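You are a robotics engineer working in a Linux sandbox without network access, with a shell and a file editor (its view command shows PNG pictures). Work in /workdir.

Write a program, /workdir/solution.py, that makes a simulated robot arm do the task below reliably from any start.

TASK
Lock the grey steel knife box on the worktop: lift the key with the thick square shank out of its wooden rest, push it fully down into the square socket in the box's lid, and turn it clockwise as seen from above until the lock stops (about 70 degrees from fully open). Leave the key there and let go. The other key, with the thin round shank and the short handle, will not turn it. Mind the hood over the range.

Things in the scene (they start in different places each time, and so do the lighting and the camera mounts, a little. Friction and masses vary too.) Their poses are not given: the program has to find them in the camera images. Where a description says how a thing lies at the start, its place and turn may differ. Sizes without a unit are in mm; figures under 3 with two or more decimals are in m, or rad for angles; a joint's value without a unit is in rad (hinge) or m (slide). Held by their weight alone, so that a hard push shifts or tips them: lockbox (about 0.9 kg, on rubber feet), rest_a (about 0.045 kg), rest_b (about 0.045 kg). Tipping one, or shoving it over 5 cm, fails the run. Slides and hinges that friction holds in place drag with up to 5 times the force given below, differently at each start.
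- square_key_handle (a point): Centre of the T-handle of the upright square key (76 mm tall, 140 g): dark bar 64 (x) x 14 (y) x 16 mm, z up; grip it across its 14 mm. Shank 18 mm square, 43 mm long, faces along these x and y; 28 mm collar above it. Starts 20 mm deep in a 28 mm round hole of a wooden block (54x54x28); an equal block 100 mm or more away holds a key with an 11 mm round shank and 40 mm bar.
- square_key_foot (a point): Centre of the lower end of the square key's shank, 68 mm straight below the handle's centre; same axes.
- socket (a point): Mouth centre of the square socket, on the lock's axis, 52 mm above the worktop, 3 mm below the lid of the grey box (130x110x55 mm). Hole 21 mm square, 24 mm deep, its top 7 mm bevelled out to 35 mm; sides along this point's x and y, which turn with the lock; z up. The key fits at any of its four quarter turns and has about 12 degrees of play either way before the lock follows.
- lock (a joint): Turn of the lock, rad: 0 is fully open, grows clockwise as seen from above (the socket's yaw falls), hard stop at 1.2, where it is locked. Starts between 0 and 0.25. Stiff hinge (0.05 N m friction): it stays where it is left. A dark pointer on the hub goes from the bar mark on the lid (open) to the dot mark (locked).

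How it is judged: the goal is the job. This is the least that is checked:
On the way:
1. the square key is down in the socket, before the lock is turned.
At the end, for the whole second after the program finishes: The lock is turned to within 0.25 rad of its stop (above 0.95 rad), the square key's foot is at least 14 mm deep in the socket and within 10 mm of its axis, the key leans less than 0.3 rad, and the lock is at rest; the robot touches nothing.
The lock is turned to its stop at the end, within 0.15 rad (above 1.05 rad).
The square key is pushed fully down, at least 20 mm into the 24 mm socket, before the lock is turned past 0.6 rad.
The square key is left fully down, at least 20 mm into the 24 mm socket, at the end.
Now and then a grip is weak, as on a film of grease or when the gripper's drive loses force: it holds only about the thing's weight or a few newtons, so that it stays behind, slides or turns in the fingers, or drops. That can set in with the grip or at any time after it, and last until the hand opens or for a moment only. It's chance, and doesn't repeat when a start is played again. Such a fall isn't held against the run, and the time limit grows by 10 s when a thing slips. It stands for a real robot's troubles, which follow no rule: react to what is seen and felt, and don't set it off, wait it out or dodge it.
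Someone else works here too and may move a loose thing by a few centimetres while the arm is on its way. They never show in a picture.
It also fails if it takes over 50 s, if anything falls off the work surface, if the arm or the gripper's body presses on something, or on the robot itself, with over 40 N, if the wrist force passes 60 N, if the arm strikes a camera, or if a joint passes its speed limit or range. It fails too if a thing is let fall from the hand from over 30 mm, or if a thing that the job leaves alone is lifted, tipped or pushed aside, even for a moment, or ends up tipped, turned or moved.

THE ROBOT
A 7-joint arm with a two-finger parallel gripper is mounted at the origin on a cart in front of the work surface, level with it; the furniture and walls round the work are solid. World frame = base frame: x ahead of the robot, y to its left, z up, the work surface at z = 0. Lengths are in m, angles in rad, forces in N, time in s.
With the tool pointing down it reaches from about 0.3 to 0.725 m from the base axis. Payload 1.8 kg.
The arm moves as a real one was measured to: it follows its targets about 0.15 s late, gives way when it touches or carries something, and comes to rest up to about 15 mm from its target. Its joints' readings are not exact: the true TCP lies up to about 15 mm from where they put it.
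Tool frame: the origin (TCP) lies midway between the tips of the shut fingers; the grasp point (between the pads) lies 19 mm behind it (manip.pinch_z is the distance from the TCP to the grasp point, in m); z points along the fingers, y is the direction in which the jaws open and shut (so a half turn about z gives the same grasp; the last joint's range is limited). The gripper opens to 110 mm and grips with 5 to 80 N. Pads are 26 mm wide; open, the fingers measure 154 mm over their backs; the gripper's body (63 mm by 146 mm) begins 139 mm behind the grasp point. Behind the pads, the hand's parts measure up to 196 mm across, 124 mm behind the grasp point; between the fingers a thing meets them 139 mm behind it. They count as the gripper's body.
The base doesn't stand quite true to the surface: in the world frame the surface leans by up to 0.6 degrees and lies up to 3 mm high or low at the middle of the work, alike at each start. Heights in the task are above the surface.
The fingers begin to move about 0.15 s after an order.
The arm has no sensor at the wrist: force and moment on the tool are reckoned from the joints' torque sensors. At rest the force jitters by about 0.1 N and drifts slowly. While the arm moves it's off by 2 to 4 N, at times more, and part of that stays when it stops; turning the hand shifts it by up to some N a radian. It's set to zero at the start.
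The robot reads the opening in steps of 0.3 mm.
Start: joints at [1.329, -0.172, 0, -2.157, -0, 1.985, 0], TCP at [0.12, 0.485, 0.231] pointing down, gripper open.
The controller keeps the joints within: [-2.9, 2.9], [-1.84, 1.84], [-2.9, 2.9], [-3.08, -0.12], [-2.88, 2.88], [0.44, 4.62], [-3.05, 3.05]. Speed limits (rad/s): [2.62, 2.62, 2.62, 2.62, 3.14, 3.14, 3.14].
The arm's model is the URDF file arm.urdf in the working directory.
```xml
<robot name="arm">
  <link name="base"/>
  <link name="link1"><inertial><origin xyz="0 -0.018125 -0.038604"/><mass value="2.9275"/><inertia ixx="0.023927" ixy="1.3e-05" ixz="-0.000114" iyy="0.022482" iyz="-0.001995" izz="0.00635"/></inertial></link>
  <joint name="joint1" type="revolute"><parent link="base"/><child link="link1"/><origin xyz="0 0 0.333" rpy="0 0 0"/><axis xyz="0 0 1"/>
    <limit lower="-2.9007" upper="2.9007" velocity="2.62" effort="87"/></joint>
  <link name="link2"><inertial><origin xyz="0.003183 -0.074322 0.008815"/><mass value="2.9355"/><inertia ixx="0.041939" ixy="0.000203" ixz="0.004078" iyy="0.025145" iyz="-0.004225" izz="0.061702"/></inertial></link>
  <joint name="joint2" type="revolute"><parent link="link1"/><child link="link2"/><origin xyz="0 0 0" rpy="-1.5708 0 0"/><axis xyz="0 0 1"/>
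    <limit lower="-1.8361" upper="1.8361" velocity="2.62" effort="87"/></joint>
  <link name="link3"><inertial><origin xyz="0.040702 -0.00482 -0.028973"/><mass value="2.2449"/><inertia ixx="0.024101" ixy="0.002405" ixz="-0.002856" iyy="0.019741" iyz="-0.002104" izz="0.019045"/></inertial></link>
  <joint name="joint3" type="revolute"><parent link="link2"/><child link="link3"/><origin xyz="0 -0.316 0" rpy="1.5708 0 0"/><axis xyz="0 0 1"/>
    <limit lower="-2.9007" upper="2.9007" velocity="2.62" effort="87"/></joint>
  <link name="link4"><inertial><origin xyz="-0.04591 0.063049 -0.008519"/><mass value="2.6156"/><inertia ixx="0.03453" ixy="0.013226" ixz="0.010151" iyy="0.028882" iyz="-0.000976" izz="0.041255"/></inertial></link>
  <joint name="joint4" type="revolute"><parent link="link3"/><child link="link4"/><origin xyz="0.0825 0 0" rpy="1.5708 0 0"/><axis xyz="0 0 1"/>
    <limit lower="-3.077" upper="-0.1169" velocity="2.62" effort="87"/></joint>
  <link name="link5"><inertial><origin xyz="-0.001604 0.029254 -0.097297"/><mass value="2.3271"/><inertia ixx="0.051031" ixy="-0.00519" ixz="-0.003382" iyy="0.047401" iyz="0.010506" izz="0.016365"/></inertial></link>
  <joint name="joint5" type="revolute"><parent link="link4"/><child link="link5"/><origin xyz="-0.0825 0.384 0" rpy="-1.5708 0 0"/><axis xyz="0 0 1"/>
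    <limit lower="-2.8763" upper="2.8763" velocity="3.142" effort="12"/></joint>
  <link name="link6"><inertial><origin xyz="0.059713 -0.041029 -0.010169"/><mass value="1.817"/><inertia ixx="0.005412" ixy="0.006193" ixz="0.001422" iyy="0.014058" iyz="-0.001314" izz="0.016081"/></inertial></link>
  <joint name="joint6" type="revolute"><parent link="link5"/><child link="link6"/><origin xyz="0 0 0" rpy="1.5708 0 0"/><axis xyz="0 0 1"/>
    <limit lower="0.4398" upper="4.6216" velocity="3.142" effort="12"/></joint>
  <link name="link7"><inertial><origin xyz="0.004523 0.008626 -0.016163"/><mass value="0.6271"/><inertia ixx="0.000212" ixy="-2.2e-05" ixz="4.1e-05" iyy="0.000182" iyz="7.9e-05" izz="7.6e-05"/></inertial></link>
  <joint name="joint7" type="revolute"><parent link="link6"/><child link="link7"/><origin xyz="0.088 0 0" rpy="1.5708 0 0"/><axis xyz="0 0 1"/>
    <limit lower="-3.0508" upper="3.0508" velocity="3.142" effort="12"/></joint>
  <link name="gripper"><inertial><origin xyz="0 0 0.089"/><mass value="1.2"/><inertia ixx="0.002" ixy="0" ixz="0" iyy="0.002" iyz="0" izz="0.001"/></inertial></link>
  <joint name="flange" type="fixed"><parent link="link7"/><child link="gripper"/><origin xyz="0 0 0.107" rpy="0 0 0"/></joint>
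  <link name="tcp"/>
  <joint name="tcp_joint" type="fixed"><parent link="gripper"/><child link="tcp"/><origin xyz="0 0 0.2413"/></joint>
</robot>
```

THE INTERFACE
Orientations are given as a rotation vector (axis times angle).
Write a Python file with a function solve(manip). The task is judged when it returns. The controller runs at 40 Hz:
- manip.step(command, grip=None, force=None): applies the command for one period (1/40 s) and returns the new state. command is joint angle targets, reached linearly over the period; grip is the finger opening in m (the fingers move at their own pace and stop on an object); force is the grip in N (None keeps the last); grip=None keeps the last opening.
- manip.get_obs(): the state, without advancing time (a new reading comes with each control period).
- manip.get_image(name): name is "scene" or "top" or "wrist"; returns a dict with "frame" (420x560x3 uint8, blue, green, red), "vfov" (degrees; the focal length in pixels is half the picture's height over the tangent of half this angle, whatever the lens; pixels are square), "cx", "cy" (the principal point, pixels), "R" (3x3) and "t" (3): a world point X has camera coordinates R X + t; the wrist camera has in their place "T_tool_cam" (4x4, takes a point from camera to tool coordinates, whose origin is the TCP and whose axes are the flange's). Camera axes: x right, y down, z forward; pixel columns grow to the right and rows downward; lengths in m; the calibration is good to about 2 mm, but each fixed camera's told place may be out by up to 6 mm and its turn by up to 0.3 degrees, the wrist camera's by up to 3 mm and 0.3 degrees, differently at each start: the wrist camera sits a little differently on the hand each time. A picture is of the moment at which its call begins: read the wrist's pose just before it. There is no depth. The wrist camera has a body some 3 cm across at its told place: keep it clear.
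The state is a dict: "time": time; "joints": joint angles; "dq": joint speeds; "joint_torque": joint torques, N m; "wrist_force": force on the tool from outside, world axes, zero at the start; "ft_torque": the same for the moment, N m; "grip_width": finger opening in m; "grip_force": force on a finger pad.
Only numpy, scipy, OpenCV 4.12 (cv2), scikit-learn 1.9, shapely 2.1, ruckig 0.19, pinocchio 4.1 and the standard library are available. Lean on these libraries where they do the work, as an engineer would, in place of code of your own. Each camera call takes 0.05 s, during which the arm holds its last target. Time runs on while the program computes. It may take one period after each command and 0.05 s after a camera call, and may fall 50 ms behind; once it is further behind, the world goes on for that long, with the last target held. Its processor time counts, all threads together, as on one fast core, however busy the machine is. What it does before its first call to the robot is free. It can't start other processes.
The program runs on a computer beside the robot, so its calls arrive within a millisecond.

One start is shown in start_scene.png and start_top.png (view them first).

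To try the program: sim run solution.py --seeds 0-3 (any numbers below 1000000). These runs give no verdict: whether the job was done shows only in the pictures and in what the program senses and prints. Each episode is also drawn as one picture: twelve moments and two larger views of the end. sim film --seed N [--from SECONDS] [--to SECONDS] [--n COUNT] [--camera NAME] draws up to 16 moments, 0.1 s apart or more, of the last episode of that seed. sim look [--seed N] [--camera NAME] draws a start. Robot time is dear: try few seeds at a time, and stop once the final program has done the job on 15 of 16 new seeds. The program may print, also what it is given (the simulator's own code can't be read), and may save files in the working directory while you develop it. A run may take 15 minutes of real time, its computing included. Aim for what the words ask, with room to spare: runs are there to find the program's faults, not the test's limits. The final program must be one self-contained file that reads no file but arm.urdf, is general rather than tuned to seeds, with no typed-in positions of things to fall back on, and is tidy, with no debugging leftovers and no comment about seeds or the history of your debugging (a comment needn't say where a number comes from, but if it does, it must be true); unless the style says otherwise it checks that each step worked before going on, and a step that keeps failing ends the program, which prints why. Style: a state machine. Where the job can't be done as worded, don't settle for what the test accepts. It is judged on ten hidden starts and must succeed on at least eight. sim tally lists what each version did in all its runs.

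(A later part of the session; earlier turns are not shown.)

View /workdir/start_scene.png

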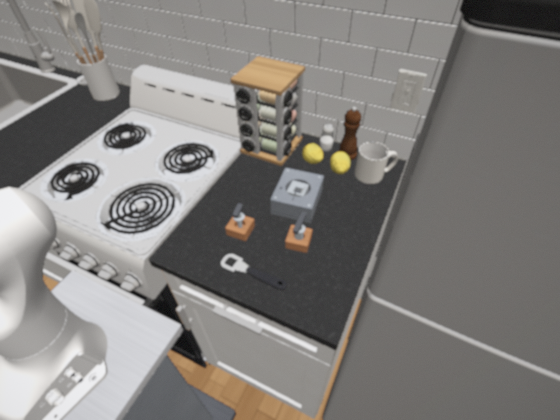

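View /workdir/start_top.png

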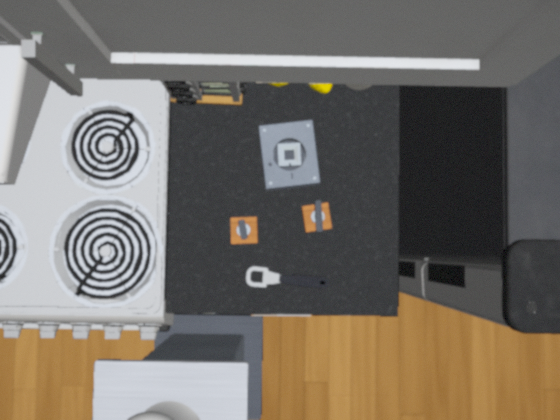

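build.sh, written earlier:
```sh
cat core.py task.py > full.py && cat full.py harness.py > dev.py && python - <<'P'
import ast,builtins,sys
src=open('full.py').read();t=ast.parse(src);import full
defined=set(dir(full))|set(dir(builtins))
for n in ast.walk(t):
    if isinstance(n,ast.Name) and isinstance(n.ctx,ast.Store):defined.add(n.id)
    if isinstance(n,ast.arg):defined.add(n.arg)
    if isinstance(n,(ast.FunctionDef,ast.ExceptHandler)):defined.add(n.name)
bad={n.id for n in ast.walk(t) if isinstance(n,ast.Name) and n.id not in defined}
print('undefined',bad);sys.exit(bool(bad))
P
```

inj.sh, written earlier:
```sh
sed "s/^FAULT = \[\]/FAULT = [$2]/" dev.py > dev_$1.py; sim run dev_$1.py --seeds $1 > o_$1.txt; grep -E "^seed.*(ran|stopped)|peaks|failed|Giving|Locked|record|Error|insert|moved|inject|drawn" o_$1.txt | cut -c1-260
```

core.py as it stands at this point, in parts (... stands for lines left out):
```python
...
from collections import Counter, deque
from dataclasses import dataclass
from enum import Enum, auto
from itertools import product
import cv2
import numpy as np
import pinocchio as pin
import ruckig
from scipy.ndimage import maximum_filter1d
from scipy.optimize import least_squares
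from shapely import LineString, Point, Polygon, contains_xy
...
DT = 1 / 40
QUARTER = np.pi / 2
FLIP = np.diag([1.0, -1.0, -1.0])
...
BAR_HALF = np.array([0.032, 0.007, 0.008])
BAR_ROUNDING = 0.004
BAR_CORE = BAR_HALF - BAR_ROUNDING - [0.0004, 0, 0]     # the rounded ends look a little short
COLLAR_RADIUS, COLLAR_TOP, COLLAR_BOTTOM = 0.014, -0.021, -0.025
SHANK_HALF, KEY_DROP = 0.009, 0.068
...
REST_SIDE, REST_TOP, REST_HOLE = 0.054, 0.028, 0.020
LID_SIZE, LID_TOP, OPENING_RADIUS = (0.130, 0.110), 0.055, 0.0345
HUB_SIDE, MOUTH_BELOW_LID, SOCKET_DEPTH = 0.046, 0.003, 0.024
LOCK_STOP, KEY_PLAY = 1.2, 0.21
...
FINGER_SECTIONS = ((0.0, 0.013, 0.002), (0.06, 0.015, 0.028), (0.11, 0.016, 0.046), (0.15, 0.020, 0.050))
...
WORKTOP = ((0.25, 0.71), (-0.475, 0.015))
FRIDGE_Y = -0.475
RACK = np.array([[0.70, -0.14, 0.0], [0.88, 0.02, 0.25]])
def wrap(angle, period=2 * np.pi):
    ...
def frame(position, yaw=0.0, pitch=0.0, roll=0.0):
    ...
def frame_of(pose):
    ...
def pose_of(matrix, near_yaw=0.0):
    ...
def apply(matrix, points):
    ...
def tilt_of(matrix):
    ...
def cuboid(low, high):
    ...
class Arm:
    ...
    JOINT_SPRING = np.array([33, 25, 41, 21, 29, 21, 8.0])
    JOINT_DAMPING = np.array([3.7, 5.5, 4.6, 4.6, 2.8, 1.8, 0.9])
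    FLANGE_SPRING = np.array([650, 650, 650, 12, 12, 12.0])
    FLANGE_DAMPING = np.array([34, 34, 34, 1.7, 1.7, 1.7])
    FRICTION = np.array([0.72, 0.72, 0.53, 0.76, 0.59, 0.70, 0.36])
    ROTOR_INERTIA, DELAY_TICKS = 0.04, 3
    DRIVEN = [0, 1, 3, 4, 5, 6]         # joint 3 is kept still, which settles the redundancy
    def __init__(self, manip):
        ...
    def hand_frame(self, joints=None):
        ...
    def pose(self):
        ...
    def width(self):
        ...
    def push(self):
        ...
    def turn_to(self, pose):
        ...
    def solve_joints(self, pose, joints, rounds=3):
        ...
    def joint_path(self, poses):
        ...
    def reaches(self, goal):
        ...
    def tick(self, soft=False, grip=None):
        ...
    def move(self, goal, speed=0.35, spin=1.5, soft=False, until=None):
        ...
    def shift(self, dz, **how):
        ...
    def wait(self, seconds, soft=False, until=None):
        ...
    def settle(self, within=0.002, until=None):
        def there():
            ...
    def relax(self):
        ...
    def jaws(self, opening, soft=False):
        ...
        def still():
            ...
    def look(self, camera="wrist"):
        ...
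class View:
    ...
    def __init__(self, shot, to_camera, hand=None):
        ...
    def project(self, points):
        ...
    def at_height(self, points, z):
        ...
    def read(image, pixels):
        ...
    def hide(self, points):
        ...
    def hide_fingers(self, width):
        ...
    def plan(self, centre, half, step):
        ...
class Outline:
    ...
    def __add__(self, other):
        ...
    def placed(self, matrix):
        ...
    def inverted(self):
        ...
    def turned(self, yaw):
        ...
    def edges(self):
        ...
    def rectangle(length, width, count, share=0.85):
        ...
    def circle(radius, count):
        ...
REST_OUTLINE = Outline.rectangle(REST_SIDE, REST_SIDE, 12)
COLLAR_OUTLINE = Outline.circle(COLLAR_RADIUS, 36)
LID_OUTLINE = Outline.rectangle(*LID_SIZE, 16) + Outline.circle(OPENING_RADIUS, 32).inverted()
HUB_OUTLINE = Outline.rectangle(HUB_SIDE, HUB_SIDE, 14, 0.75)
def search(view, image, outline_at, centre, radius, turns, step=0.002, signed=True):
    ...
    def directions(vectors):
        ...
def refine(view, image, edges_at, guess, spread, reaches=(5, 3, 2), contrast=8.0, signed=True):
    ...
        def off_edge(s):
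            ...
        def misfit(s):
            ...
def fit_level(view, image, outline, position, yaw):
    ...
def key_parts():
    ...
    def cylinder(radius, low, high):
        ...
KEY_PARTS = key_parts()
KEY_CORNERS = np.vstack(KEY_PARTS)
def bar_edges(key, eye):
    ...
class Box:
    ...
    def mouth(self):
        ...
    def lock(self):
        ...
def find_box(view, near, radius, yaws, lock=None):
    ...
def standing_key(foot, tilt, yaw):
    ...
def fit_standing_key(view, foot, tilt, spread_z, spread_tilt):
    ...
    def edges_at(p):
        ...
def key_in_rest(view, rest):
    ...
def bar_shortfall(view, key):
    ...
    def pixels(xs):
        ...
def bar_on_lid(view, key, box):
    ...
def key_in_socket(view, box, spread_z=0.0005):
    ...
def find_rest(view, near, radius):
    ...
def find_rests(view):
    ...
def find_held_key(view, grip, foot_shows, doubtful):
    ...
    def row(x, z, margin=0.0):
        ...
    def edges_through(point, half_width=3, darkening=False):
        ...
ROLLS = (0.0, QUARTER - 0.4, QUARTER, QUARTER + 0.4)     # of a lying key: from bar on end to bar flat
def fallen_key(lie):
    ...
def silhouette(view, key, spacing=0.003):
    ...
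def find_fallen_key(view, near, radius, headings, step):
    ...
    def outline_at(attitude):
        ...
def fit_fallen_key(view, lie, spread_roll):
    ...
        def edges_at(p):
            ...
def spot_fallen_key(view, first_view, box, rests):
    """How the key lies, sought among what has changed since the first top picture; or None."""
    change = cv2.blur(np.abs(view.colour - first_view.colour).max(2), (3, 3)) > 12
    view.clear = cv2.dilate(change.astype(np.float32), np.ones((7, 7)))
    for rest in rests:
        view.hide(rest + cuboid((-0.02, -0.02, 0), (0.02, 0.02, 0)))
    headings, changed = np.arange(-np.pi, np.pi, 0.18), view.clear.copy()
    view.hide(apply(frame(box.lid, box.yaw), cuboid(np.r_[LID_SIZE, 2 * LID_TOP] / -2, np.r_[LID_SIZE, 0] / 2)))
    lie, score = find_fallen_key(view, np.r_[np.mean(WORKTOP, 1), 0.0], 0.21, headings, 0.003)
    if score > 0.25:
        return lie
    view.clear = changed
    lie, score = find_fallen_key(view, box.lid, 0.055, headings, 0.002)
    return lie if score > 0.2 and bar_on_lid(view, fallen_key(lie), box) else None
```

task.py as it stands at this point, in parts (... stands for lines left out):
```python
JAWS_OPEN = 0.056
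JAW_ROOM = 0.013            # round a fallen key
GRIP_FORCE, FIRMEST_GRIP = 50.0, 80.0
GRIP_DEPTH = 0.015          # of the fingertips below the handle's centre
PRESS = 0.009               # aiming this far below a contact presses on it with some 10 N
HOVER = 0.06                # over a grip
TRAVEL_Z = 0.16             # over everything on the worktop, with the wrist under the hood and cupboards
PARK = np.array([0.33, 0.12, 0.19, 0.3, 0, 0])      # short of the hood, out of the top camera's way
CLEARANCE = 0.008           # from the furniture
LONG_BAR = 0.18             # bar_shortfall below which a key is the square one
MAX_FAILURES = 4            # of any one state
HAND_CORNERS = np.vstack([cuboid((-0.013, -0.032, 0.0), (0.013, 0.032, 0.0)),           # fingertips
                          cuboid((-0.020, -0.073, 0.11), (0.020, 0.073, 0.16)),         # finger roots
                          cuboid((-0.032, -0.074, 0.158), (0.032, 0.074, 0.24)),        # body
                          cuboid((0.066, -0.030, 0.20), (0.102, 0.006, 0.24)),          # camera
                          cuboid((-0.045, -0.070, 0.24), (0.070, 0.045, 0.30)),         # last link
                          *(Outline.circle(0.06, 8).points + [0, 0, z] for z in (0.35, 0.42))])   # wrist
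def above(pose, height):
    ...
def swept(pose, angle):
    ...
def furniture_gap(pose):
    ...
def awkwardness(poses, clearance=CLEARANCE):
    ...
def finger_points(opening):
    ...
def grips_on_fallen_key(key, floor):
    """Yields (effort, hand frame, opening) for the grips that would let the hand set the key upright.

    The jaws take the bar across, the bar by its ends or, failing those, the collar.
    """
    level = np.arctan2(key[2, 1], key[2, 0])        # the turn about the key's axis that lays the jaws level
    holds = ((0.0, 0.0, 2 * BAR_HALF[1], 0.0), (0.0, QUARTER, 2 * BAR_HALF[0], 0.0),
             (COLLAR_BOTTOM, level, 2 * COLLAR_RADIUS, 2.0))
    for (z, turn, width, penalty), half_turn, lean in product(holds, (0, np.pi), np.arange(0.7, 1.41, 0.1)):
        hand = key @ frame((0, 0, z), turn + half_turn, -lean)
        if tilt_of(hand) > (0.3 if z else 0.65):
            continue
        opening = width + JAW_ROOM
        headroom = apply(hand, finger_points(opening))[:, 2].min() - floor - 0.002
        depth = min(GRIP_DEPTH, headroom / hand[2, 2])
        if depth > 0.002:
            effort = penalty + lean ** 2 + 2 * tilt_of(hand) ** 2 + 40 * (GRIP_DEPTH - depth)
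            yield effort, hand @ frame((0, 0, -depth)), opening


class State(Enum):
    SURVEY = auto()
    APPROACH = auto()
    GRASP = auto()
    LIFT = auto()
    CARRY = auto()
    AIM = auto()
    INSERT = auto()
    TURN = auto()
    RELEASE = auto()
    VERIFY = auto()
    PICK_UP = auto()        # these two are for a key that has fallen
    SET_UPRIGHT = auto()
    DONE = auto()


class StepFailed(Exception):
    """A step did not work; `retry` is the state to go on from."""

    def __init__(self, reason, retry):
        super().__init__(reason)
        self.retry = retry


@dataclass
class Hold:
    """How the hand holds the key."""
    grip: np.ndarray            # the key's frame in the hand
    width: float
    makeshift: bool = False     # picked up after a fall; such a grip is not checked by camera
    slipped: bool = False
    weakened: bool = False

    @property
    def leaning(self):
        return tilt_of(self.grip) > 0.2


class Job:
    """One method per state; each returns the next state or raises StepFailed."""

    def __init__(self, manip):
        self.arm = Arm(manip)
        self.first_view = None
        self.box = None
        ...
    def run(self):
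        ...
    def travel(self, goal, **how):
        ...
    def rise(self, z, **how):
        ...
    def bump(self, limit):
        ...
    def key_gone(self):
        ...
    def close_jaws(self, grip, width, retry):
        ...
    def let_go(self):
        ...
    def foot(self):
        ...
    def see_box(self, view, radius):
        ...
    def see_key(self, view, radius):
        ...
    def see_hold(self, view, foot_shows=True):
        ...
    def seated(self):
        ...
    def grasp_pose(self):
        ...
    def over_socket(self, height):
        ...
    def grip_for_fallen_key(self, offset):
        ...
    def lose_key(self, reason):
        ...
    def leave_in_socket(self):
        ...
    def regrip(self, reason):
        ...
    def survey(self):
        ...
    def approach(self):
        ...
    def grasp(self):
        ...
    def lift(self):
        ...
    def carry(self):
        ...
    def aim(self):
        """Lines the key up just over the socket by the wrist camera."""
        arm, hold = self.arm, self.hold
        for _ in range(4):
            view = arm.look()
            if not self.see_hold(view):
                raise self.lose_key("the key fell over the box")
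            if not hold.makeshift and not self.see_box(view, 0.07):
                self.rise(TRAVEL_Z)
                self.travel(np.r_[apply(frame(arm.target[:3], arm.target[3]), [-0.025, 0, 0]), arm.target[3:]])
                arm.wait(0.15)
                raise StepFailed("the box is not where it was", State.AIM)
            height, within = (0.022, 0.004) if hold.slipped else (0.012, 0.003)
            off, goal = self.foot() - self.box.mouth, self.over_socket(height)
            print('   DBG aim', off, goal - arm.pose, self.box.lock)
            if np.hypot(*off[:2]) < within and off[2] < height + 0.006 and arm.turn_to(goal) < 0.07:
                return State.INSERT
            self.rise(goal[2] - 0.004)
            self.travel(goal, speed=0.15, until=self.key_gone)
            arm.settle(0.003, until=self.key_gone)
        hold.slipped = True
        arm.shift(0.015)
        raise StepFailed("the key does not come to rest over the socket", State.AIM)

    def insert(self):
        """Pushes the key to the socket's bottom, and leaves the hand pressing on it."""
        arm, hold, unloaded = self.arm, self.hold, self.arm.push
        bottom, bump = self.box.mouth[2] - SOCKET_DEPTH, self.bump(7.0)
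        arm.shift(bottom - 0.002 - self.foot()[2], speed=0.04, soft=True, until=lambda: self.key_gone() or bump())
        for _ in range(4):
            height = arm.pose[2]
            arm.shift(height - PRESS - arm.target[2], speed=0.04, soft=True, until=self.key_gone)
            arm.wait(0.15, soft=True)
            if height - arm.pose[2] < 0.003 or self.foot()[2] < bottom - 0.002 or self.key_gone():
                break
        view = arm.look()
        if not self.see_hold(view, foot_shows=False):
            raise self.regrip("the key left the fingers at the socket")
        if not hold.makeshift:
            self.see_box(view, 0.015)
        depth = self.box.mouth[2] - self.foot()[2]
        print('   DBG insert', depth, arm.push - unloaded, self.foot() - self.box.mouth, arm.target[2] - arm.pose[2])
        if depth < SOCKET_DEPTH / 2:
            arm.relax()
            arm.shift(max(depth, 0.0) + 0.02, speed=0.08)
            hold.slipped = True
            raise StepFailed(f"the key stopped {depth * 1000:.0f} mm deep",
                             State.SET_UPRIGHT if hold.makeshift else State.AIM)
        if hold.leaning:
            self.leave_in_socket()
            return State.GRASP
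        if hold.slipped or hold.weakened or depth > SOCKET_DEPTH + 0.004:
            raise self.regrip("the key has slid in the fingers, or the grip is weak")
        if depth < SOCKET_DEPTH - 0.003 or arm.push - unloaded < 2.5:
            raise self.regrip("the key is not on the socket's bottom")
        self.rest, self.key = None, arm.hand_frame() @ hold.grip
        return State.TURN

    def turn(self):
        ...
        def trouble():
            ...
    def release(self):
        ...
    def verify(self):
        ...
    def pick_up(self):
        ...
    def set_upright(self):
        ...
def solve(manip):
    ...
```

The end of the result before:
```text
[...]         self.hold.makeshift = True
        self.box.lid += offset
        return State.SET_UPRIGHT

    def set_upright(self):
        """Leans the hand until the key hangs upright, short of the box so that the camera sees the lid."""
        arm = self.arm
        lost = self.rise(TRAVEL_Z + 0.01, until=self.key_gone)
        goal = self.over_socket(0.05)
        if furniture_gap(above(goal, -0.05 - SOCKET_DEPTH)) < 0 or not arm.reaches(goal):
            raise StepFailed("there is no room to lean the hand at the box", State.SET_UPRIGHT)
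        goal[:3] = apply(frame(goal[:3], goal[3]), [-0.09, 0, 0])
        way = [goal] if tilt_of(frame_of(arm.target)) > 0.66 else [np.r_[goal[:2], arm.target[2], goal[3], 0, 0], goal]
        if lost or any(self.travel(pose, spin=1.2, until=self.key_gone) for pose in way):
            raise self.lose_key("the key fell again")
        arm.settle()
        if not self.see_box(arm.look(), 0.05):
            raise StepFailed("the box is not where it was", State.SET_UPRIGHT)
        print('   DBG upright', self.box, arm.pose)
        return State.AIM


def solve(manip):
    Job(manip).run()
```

```bash
cd /workdir && sed -i 's/return lie if score > 0.2 and bar_on_lid/return lie if score > 0.14 and bar_on_lid/' core.py && bash build.sh && bash inj.sh 12 "('carry',.95,.018,.4)"; grep -E "DBG (lie|pick|closer|upright)" o_12.txt | cut -c1-400
```

```text
undefined set()
seed 12: ran (35.27 s, 1.57 s of it while the program computed)
  peaks (forces smoothed over 0.04 s; joint_speed as a share of its limit): {'wrist_N': 9.49, 'joint_speed': 0.63}
    inject plan ('carry', 0.95, 0.018, 0.4)
       DBG grip moved [ 0.009  0.    -0.015  0.    -0.08   0.   ] 0.009316 0.0
      8.0 s  AIM failed: the key fell over the box
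       DBG insert -0.00040626349872364964 7.609439221403159 [-0.0004 -0.0007  0.0004] -0.009022980317333992
     21.7 s  INSERT failed: the key stopped -0 mm deep
       DBG insert -0.0002326043702293723 11.271721870820599 [-0.001  -0.0004  0.0002] -0.009062694972315405
     25.8 s  INSERT failed: the key stopped -0 mm deep
       DBG insert -0.0006164173325916428 9.54138398749799 [-0.0011 -0.0005  0.0006] -0.009029709888976445
     29.9 s  INSERT failed: the key stopped -1 mm deep
       DBG insert -0.001222057991565939 7.339587587781987 [-0.001  -0.0006  0.0012] -0.00907180154775536
     34.0 s  INSERT failed: the key stopped -1 mm deep
    Giving up: INSERT keeps failing (the key stopped -1 mm deep).
    record 56
seed 12 drawn, picture: /workdir/pics/film_59_12.png
       DBG lie [ 0.4746 -0.1768  0.0556  0.9984  0.    ] [(array([ 0.4793, -0.189 ,  0.0635,  1.0636,  0.0005]), 101), (array([ 0.4758, -0.1893,  0.0635,  1.047 ,  1.2267]), 61), (array([ 0.4758, -0.189 ,  0.0635,  1.0022,  1.677 ]), 54), (array([ 0.4766, -0.1879,  0.0635,  1.0401,  1.8236]), 56)]
       DBG pick [ 0.4727 -0.2008  0.0814 -2.0776  0.4247  0.0006] 0.027
       DBG closer [-0.0035 -0.0016 -0.     -0.0193  0.0237] 53
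       DBG upright Box(lid=array([ 0.5009, -0.1825,  0.0667]), yaw=np.float64(-0.19464172883582667), socket_yaw=np.float64(-0.451412813341025)) [ 0.5279 -0.113   0.1681 -2.0333 -0.8142  0.0023]
       DBG upright Box(lid=array([ 0.5008, -0.1827,  0.0669]), yaw=np.float64(-0.19552394954582752), socket_yaw=np.float64(-0.4522950340510259)) [ 0.5344 -0.1116  0.1702 -2.0231 -0.8036 -0.0046]
       DBG upright Box(lid=array([ 0.5006, -0.183 ,  0.0666]), yaw=np.float64(-0.1962694327703776), socket_yaw=np.float64(-0.4530405172755759)) [ 0.5342 -0.1119  0.1704 -2.0238 -0.804  -0.0053]
       DBG upright Box(lid=array([ 0.5005, -0.1833,  0.0661]), yaw=np.float64(-0.1938045059165965), socket_yaw=np.float64(-0.45057559042179485)) [ 0.5341 -0.1122  0.1701 -2.0246 -0.8041 -0.0053]
```

View /workdir/pics/film_59_12.png

```bash
cd /workdir && cat o_12.txt | cut -c1-220; cat util.py
```

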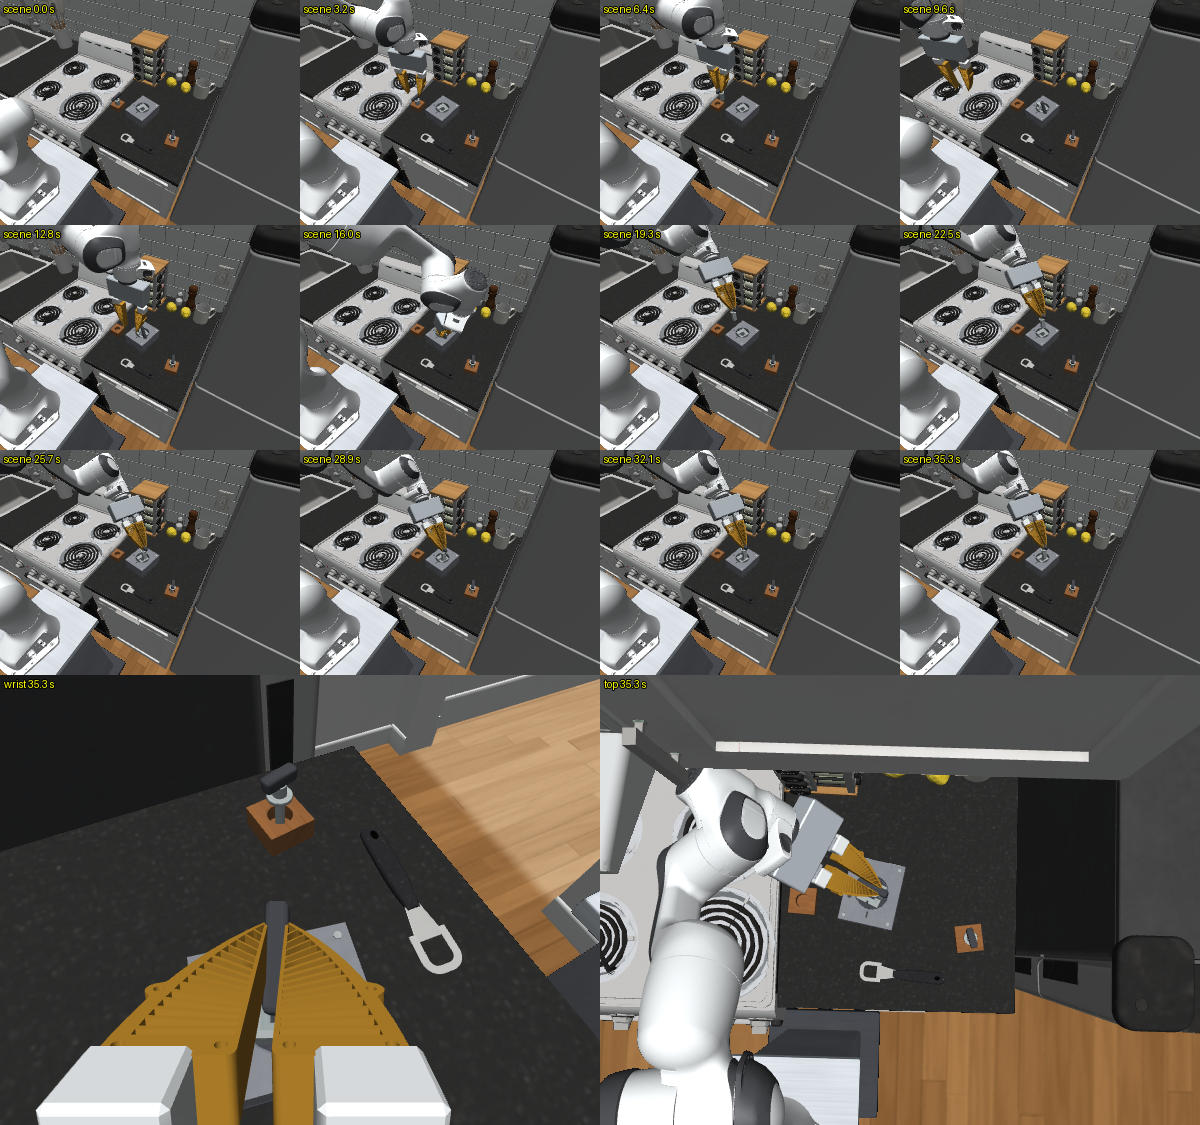

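```text
seed 12: ran (35.27 s, 1.57 s of it while the program computed)
  peaks (forces smoothed over 0.04 s; joint_speed as a share of its limit): {'wrist_N': 9.49, 'joint_speed': 0.63}
  printed:
      0.0 s  SURVEY done
    inject plan ('carry', 0.95, 0.018, 0.4)
      2.8 s  APPROACH done
       DBG grasp [0.0046 0.0083 0.0547] 0.007840700686895765 [ 0.4789 -0.0392  0.0842 -0.0892 -0.0036 -0.0022] [ 0.2108 -0.    ]
       DBG grasp [0.0005 0.0018 0.0021] 0.0038185279311820364 [ 0.4789 -0.0379  0.0837 -0.0894 -0.0043  0.0004] [ 0.2106 -0.    ]
      4.8 s  GRASP done
      5.4 s  LIFT done
      7.0 s  CARRY done
       DBG grip moved [ 0.009  0.    -0.015  0.    -0.08   0.   ] 0.009316 0.0
       DBG aim [0.0084 0.0052 0.01  ] [-0.0037 -0.0077  0.013   0.0205  0.0792  0.0007] 0.23269511328363313
      8.0 s  AIM failed: the key fell over the box
      9.7 s  SURVEY done
       DBG lie [ 0.4746 -0.1768  0.0556  0.9984  0.    ] [(array([ 0.4793, -0.189 ,  0.0635,  1.0636,  0.0005]), 101), (array([ 0.4758, -0.1893,  0.0635,  1.047 ,  1.2267]), 61), (array([ 0.4758, -0.189 ,  0.0635,  1.002
       DBG pick [ 0.4727 -0.2008  0.0814 -2.0776  0.4247  0.0006] 0.027
       DBG closer [-0.0035 -0.0016 -0.     -0.0193  0.0237] 53
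     16.4 s  PICK_UP done
       DBG upright Box(lid=array([ 0.5009, -0.1825,  0.0667]), yaw=np.float64(-0.19464172883582667), socket_yaw=np.float64(-0.451412813341025)) [ 0.5279 -0.113   0.1681 -2.0333 -0.8142  0.0023]
     18.9 s  SET_UPRIGHT done
       DBG aim [0.0319 0.0799 0.0467] [-0.0321 -0.0806 -0.0348  0.0106  0.0125 -0.0004] 0.25677108450519837
       DBG aim [ 0.0001 -0.      0.009 ] [-0.0002  0.      0.003  -0.005   0.0007  0.0008] 0.25677108450519837
     20.3 s  AIM done
       DBG insert -0.00040626349872364964 7.609439221403159 [-0.0004 -0.0007  0.0004] -0.009022980317333992
     21.7 s  INSERT failed: the key stopped -0 mm deep
       DBG upright Box(lid=array([ 0.5008, -0.1827,  0.0669]), yaw=np.float64(-0.19552394954582752), socket_yaw=np.float64(-0.4522950340510259)) [ 0.5344 -0.1116  0.1702 -2.0231 -0.8036 -0.0046]
     23.0 s  SET_UPRIGHT done
       DBG aim [0.038 0.082 0.048] [-0.0383 -0.082  -0.0261 -0.0008  0.0033  0.008 ] 0.25677108450519837
       DBG aim [0.     0.0002 0.0191] [-0.     -0.0001  0.0029 -0.0042 -0.0005 -0.001 ] 0.25677108450519837
     24.1 s  AIM done
       DBG insert -0.0002326043702293723 11.271721870820599 [-0.001  -0.0004  0.0002] -0.009062694972315405
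     25.8 s  INSERT failed: the key stopped -0 mm deep
       DBG upright Box(lid=array([ 0.5006, -0.183 ,  0.0666]), yaw=np.float64(-0.1962694327703776), socket_yaw=np.float64(-0.4530405172755759)) [ 0.5342 -0.1119  0.1704 -2.0238 -0.804  -0.0053]
     27.1 s  SET_UPRIGHT done
       DBG aim [0.038  0.0819 0.0486] [-0.0383 -0.082  -0.0267 -0.0008  0.0037  0.0087] 0.25677108450519837
       DBG aim [-0.      0.      0.0191] [ 0.0001 -0.      0.0029 -0.0034 -0.0004 -0.0015] 0.25677108450519837
     28.2 s  AIM done
       DBG insert -0.0006164173325916428 9.54138398749799 [-0.0011 -0.0005  0.0006] -0.009029709888976445
     29.9 s  INSERT failed: the key stopped -1 mm deep
       DBG upright Box(lid=array([ 0.5005, -0.1833,  0.0661]), yaw=np.float64(-0.1938045059165965), socket_yaw=np.float64(-0.45057559042179485)) [ 0.5341 -0.1122  0.1701 -2.0246 -0.8041 -0.0053]
     31.2 s  SET_UPRIGHT done
       DBG aim [0.038  0.0819 0.0488] [-0.0383 -0.0819 -0.0269  0.0025  0.0038  0.0087] 0.25677108450519837
       DBG aim [0.0001 0.0001 0.019 ] [-0.0001 -0.0001  0.003  -0.004  -0.0008 -0.0014] 0.25677108450519837
     32.3 s  AIM done
       DBG insert -0.001222057991565939 7.339587587781987 [-0.001  -0.0006  0.0012] -0.00907180154775536
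     34.0 s  INSERT failed: the key stopped -1 mm deep
    Giving up: INSERT keeps failing (the key stopped -1 mm deep).
    record 56
seed 12 drawn, picture: /workdir/pics/film_59_12.png
1 run
import pickle,time,sys,numpy as np
np.set_printoptions(precision=4,suppress=True,linewidth=200)
def views(n,C):
    rec=pickle.load(open(f'd/r_{n}.pkl','rb'));out=[]
    for name,o,s in rec['shots']:
        class Man:
            def get_obs(_):return o
            def get_image(_,n):return s
        v=C.Arm(Man()).look(name);v.name=name;v.o=o;out.append(v)
    return out,rec
```

```bash
cd /workdir && cat > t9.py <<'E'
import full as C,util,numpy as np,cv2
vs,rec=util.views(56,C)
for i,v in enumerate(vs):print(i,v.name,round(v.o['time'],2),round(v.o['grip_width'],4),v.o['wrist_force'],v.o['ft_torque'])
def crop(v,key,s=4,h=70):
    c=v.project(C.apply(key,[0,0,-.03])).astype(int);im=cv2.resize(v.colour.astype(np.uint8),None,fx=s,fy=s,interpolation=cv2.INTER_CUBIC)
    p,_=C.silhouette(v,key,.002)
    for q in v.project(C.apply(key,p)):cv2.circle(im,tuple(((q+.5)*s).astype(int)),1,(0,255,0),-1)
    return im[max(0,(c[1]-h)*s):(c[1]+h)*s,(c[0]-h)*s:(c[0]+h)*s]
t=[v.o['time'] for v in vs]
lie=np.array([0.4793, -0.189 ,  0.0635,  1.0636,  0.0005]);lie2=lie+[-.0035,-.0016,0,0,0]
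idx=[i for i,v in enumerate(vs) if 9.8<v.o['time']<16.4]
ims=[crop(vs[idx[0]],C.fallen_key(lie)),crop(vs[idx[1]],C.fallen_key(lie2))]
hand=C.frame_of(np.array([ 0.4727-.0035, -0.2008-.0016 , 0.0814, -2.0776,  0.4247,  0.0006]))
grip=np.linalg.inv(hand)@C.fallen_key(lie2)
ims.append(crop(vs[-1],vs[-1].hand@grip))
cv2.imwrite('o.png',np.hstack([cv2.resize(i,(560,560)) for i in ims]))
E
python t9.py
```

View /workdir/o.png

```text
0 top 0.0 0.1104 [0. 0. 0.] [0.0034 0.0032 0.0042]
1 wrist 2.77 0.0559 [-2.2144  2.1341 -0.4617] [-0.5633 -0.5331  0.4741]
2 wrist 4.33 0.0559 [-0.9612  3.3932 -0.3726] [-0.8299 -0.2405  0.2908]
3 wrist 5.4 0.0118 [-1.232   2.3199 -1.9004] [-0.506  -0.3051  0.3001]
4 wrist 6.97 0.0093 [1.8022 3.5619 0.734 ] [-1.0477  0.2212  0.3734]
5 wrist 7.42 0.0005 [-0.7889  2.3369  0.7441] [-0.4429 -0.1644  0.366 ]
6 top 9.72 0.0559 [-2.483   2.17    0.4686] [-0.1887 -0.2559  0.3352]
7 wrist 12.53 0.0559 [-1.6288  2.6706 -0.1367] [-0.7755 -0.3699  0.4675]
8 wrist 14.99 0.0271 [1.2878 0.098  0.92  ] [-1.4     0.4686  0.2804]
9 wrist 18.94 0.0104 [ 0.8249  0.2298 -0.0114] [ 1.9453 -1.244  -0.1137]
10 wrist 18.99 0.0104 [ 1.3526 -0.2119 -0.467 ] [ 1.865  -0.98   -0.0776]
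11 wrist 20.29 0.0104 [ 2.2311  1.6069 -1.753 ] [ 1.5066 -0.5928  0.2741]
12 wrist 21.24 0.0104 [1.1573 2.9302 5.8564] [ 0.3913  0.6281 -0.262 ]
13 wrist 22.99 0.0104 [-0.4525 -0.8977 -2.6319] [ 2.1407 -1.298  -0.1637]
14 wrist 23.04 0.0104 [-0.8022 -0.7685 -1.4876] [ 1.9464 -1.136  -0.1579]
15 wrist 24.14 0.0104 [ 2.6541  1.1707 -4.1227] [1.5731 0.0493 0.1394]
16 wrist 25.34 0.0104 [0.3635 3.3284 7.149 ] [ 0.4059  0.2866 -0.2528]
17 wrist 27.09 0.0104 [ 1.0078  1.9204 -4.1853] [ 1.5506 -0.6773  0.3943]
18 wrist 27.14 0.0104 [ 0.8125  1.8498 -3.0947] [ 1.3515 -0.4218  0.3774]
19 wrist 28.24 0.0104 [ 0.7004  0.4297 -1.4252] [ 1.7756 -0.8939  0.0305]
20 wrist 29.42 0.0104 [0.3857 4.2016 8.1162] [ 0.2118  0.1577 -0.0776]
21 wrist 31.17 0.0104 [ 1.5309 -0.3238 -3.5381] [ 2.0004 -0.6959 -0.1089]
22 wrist 31.22 0.0104 [ 1.1869 -0.7691 -2.4125] [ 1.883  -0.5081 -0.1912]
23 wrist 32.29 0.0104 [ 1.5882  0.3507 -0.7963] [ 1.6811 -0.971   0.1376]
24 wrist 33.47 0.0104 [-0.191   1.7812  6.5433] [ 0.6529  0.359  -0.5582]
```

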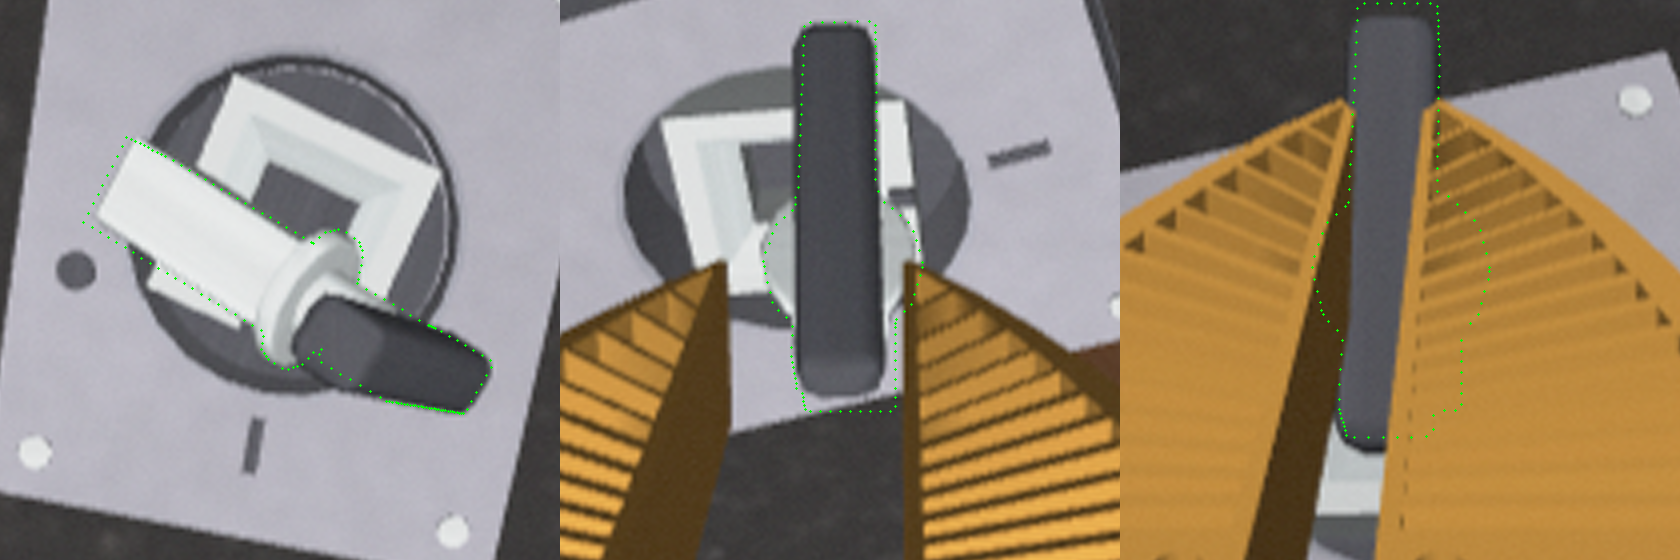

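```bash
cd /workdir && python - <<'E'
s=open('task.py').read()
s=s.replace('''    weakened: bool = False

    @property
    def leaning(self):
        return tilt_of(self.grip) > 0.2
''','''    weakened: bool = False
    misses: int = 0

    @property
    def leaning(self):
        return tilt_of(self.grip) > 0.2

    def guess_anew(self):
        """Supposes that the key has swung about the jaws' axis: downwards first, then by turns either way."""
        self.misses += 1
        pads = frame((0, 0, GRIP_DEPTH))
        swing = frame((0, 0, 0), pitch=0.16 * self.misses * (-1) ** self.misses)
        self.grip = pads @ swing @ np.linalg.inv(pads) @ self.grip
''')
s=s.replace('''            hold.slipped = True
            raise StepFailed(f"the key stopped {depth * 1000:.0f} mm deep",''','''            hold.slipped = True
            if hold.makeshift:
                hold.guess_anew()
            raise StepFailed(f"the key stopped {max(depth, 0.0) * 1000:.0f} mm deep",''')
open('task.py','w').write(s)
E
bash build.sh && bash inj.sh 12 "('carry',.95,.018,.4)"; grep -E "DBG (lie|pick|closer|verify)" o_12.txt | cut -c1-200
```

```text
undefined set()
seed 12: ran (39.63 s, 2.66 s of it while the program computed)
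  peaks (forces smoothed over 0.04 s; joint_speed as a share of its limit): {'wrist_N': 10.47, 'joint_speed': 0.67}
    inject plan ('carry', 0.95, 0.018, 0.4)
       DBG grip moved [ 0.009  0.    -0.015  0.    -0.08   0.   ] 0.009316 0.0
      8.0 s  AIM failed: the key fell over the box
       DBG insert 0.00354577166189024 6.862124062931475 [-0.0001  0.0036 -0.0035] -0.007709667911162385
     21.9 s  INSERT failed: the key stopped 4 mm deep
       DBG insert 0.020212219383805657 9.389069159870536 [-0.0028 -0.0017 -0.0202] -0.008955928045536243
       DBG insert 0.02360998967123175 9.386167005128485 [ 0.0013  0.001  -0.0236] -0.008860161041059411
    Locked: the lock stands at 1.20 rad with the key fully down.
    record 57
seed 12 drawn, picture: /workdir/pics/film_60_12.png
       DBG lie [ 0.4746 -0.1768  0.0556  0.9984  0.    ] [(array([ 0.4793, -0.189 ,  0.0635,  1.0629, -0.0004]), 100), (array([ 0.4757, -0.1892,  0.0635,  1.0373,  1.252 ]), 53), (array([ 0.477 , -0.1
       DBG pick [ 0.4727 -0.2008  0.0814 -2.0791  0.4247 -0.0005] 0.027
       DBG closer [-0.0041 -0.0029 -0.     -0.0236  0.0253] 55
       DBG verify 0.0005198483763239961 Box(lid=array([ 0.493 , -0.1836,  0.0632]), yaw=np.float64(-0.18806820584238815), socket_yaw=np.float64(0.18697918393134658))
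```

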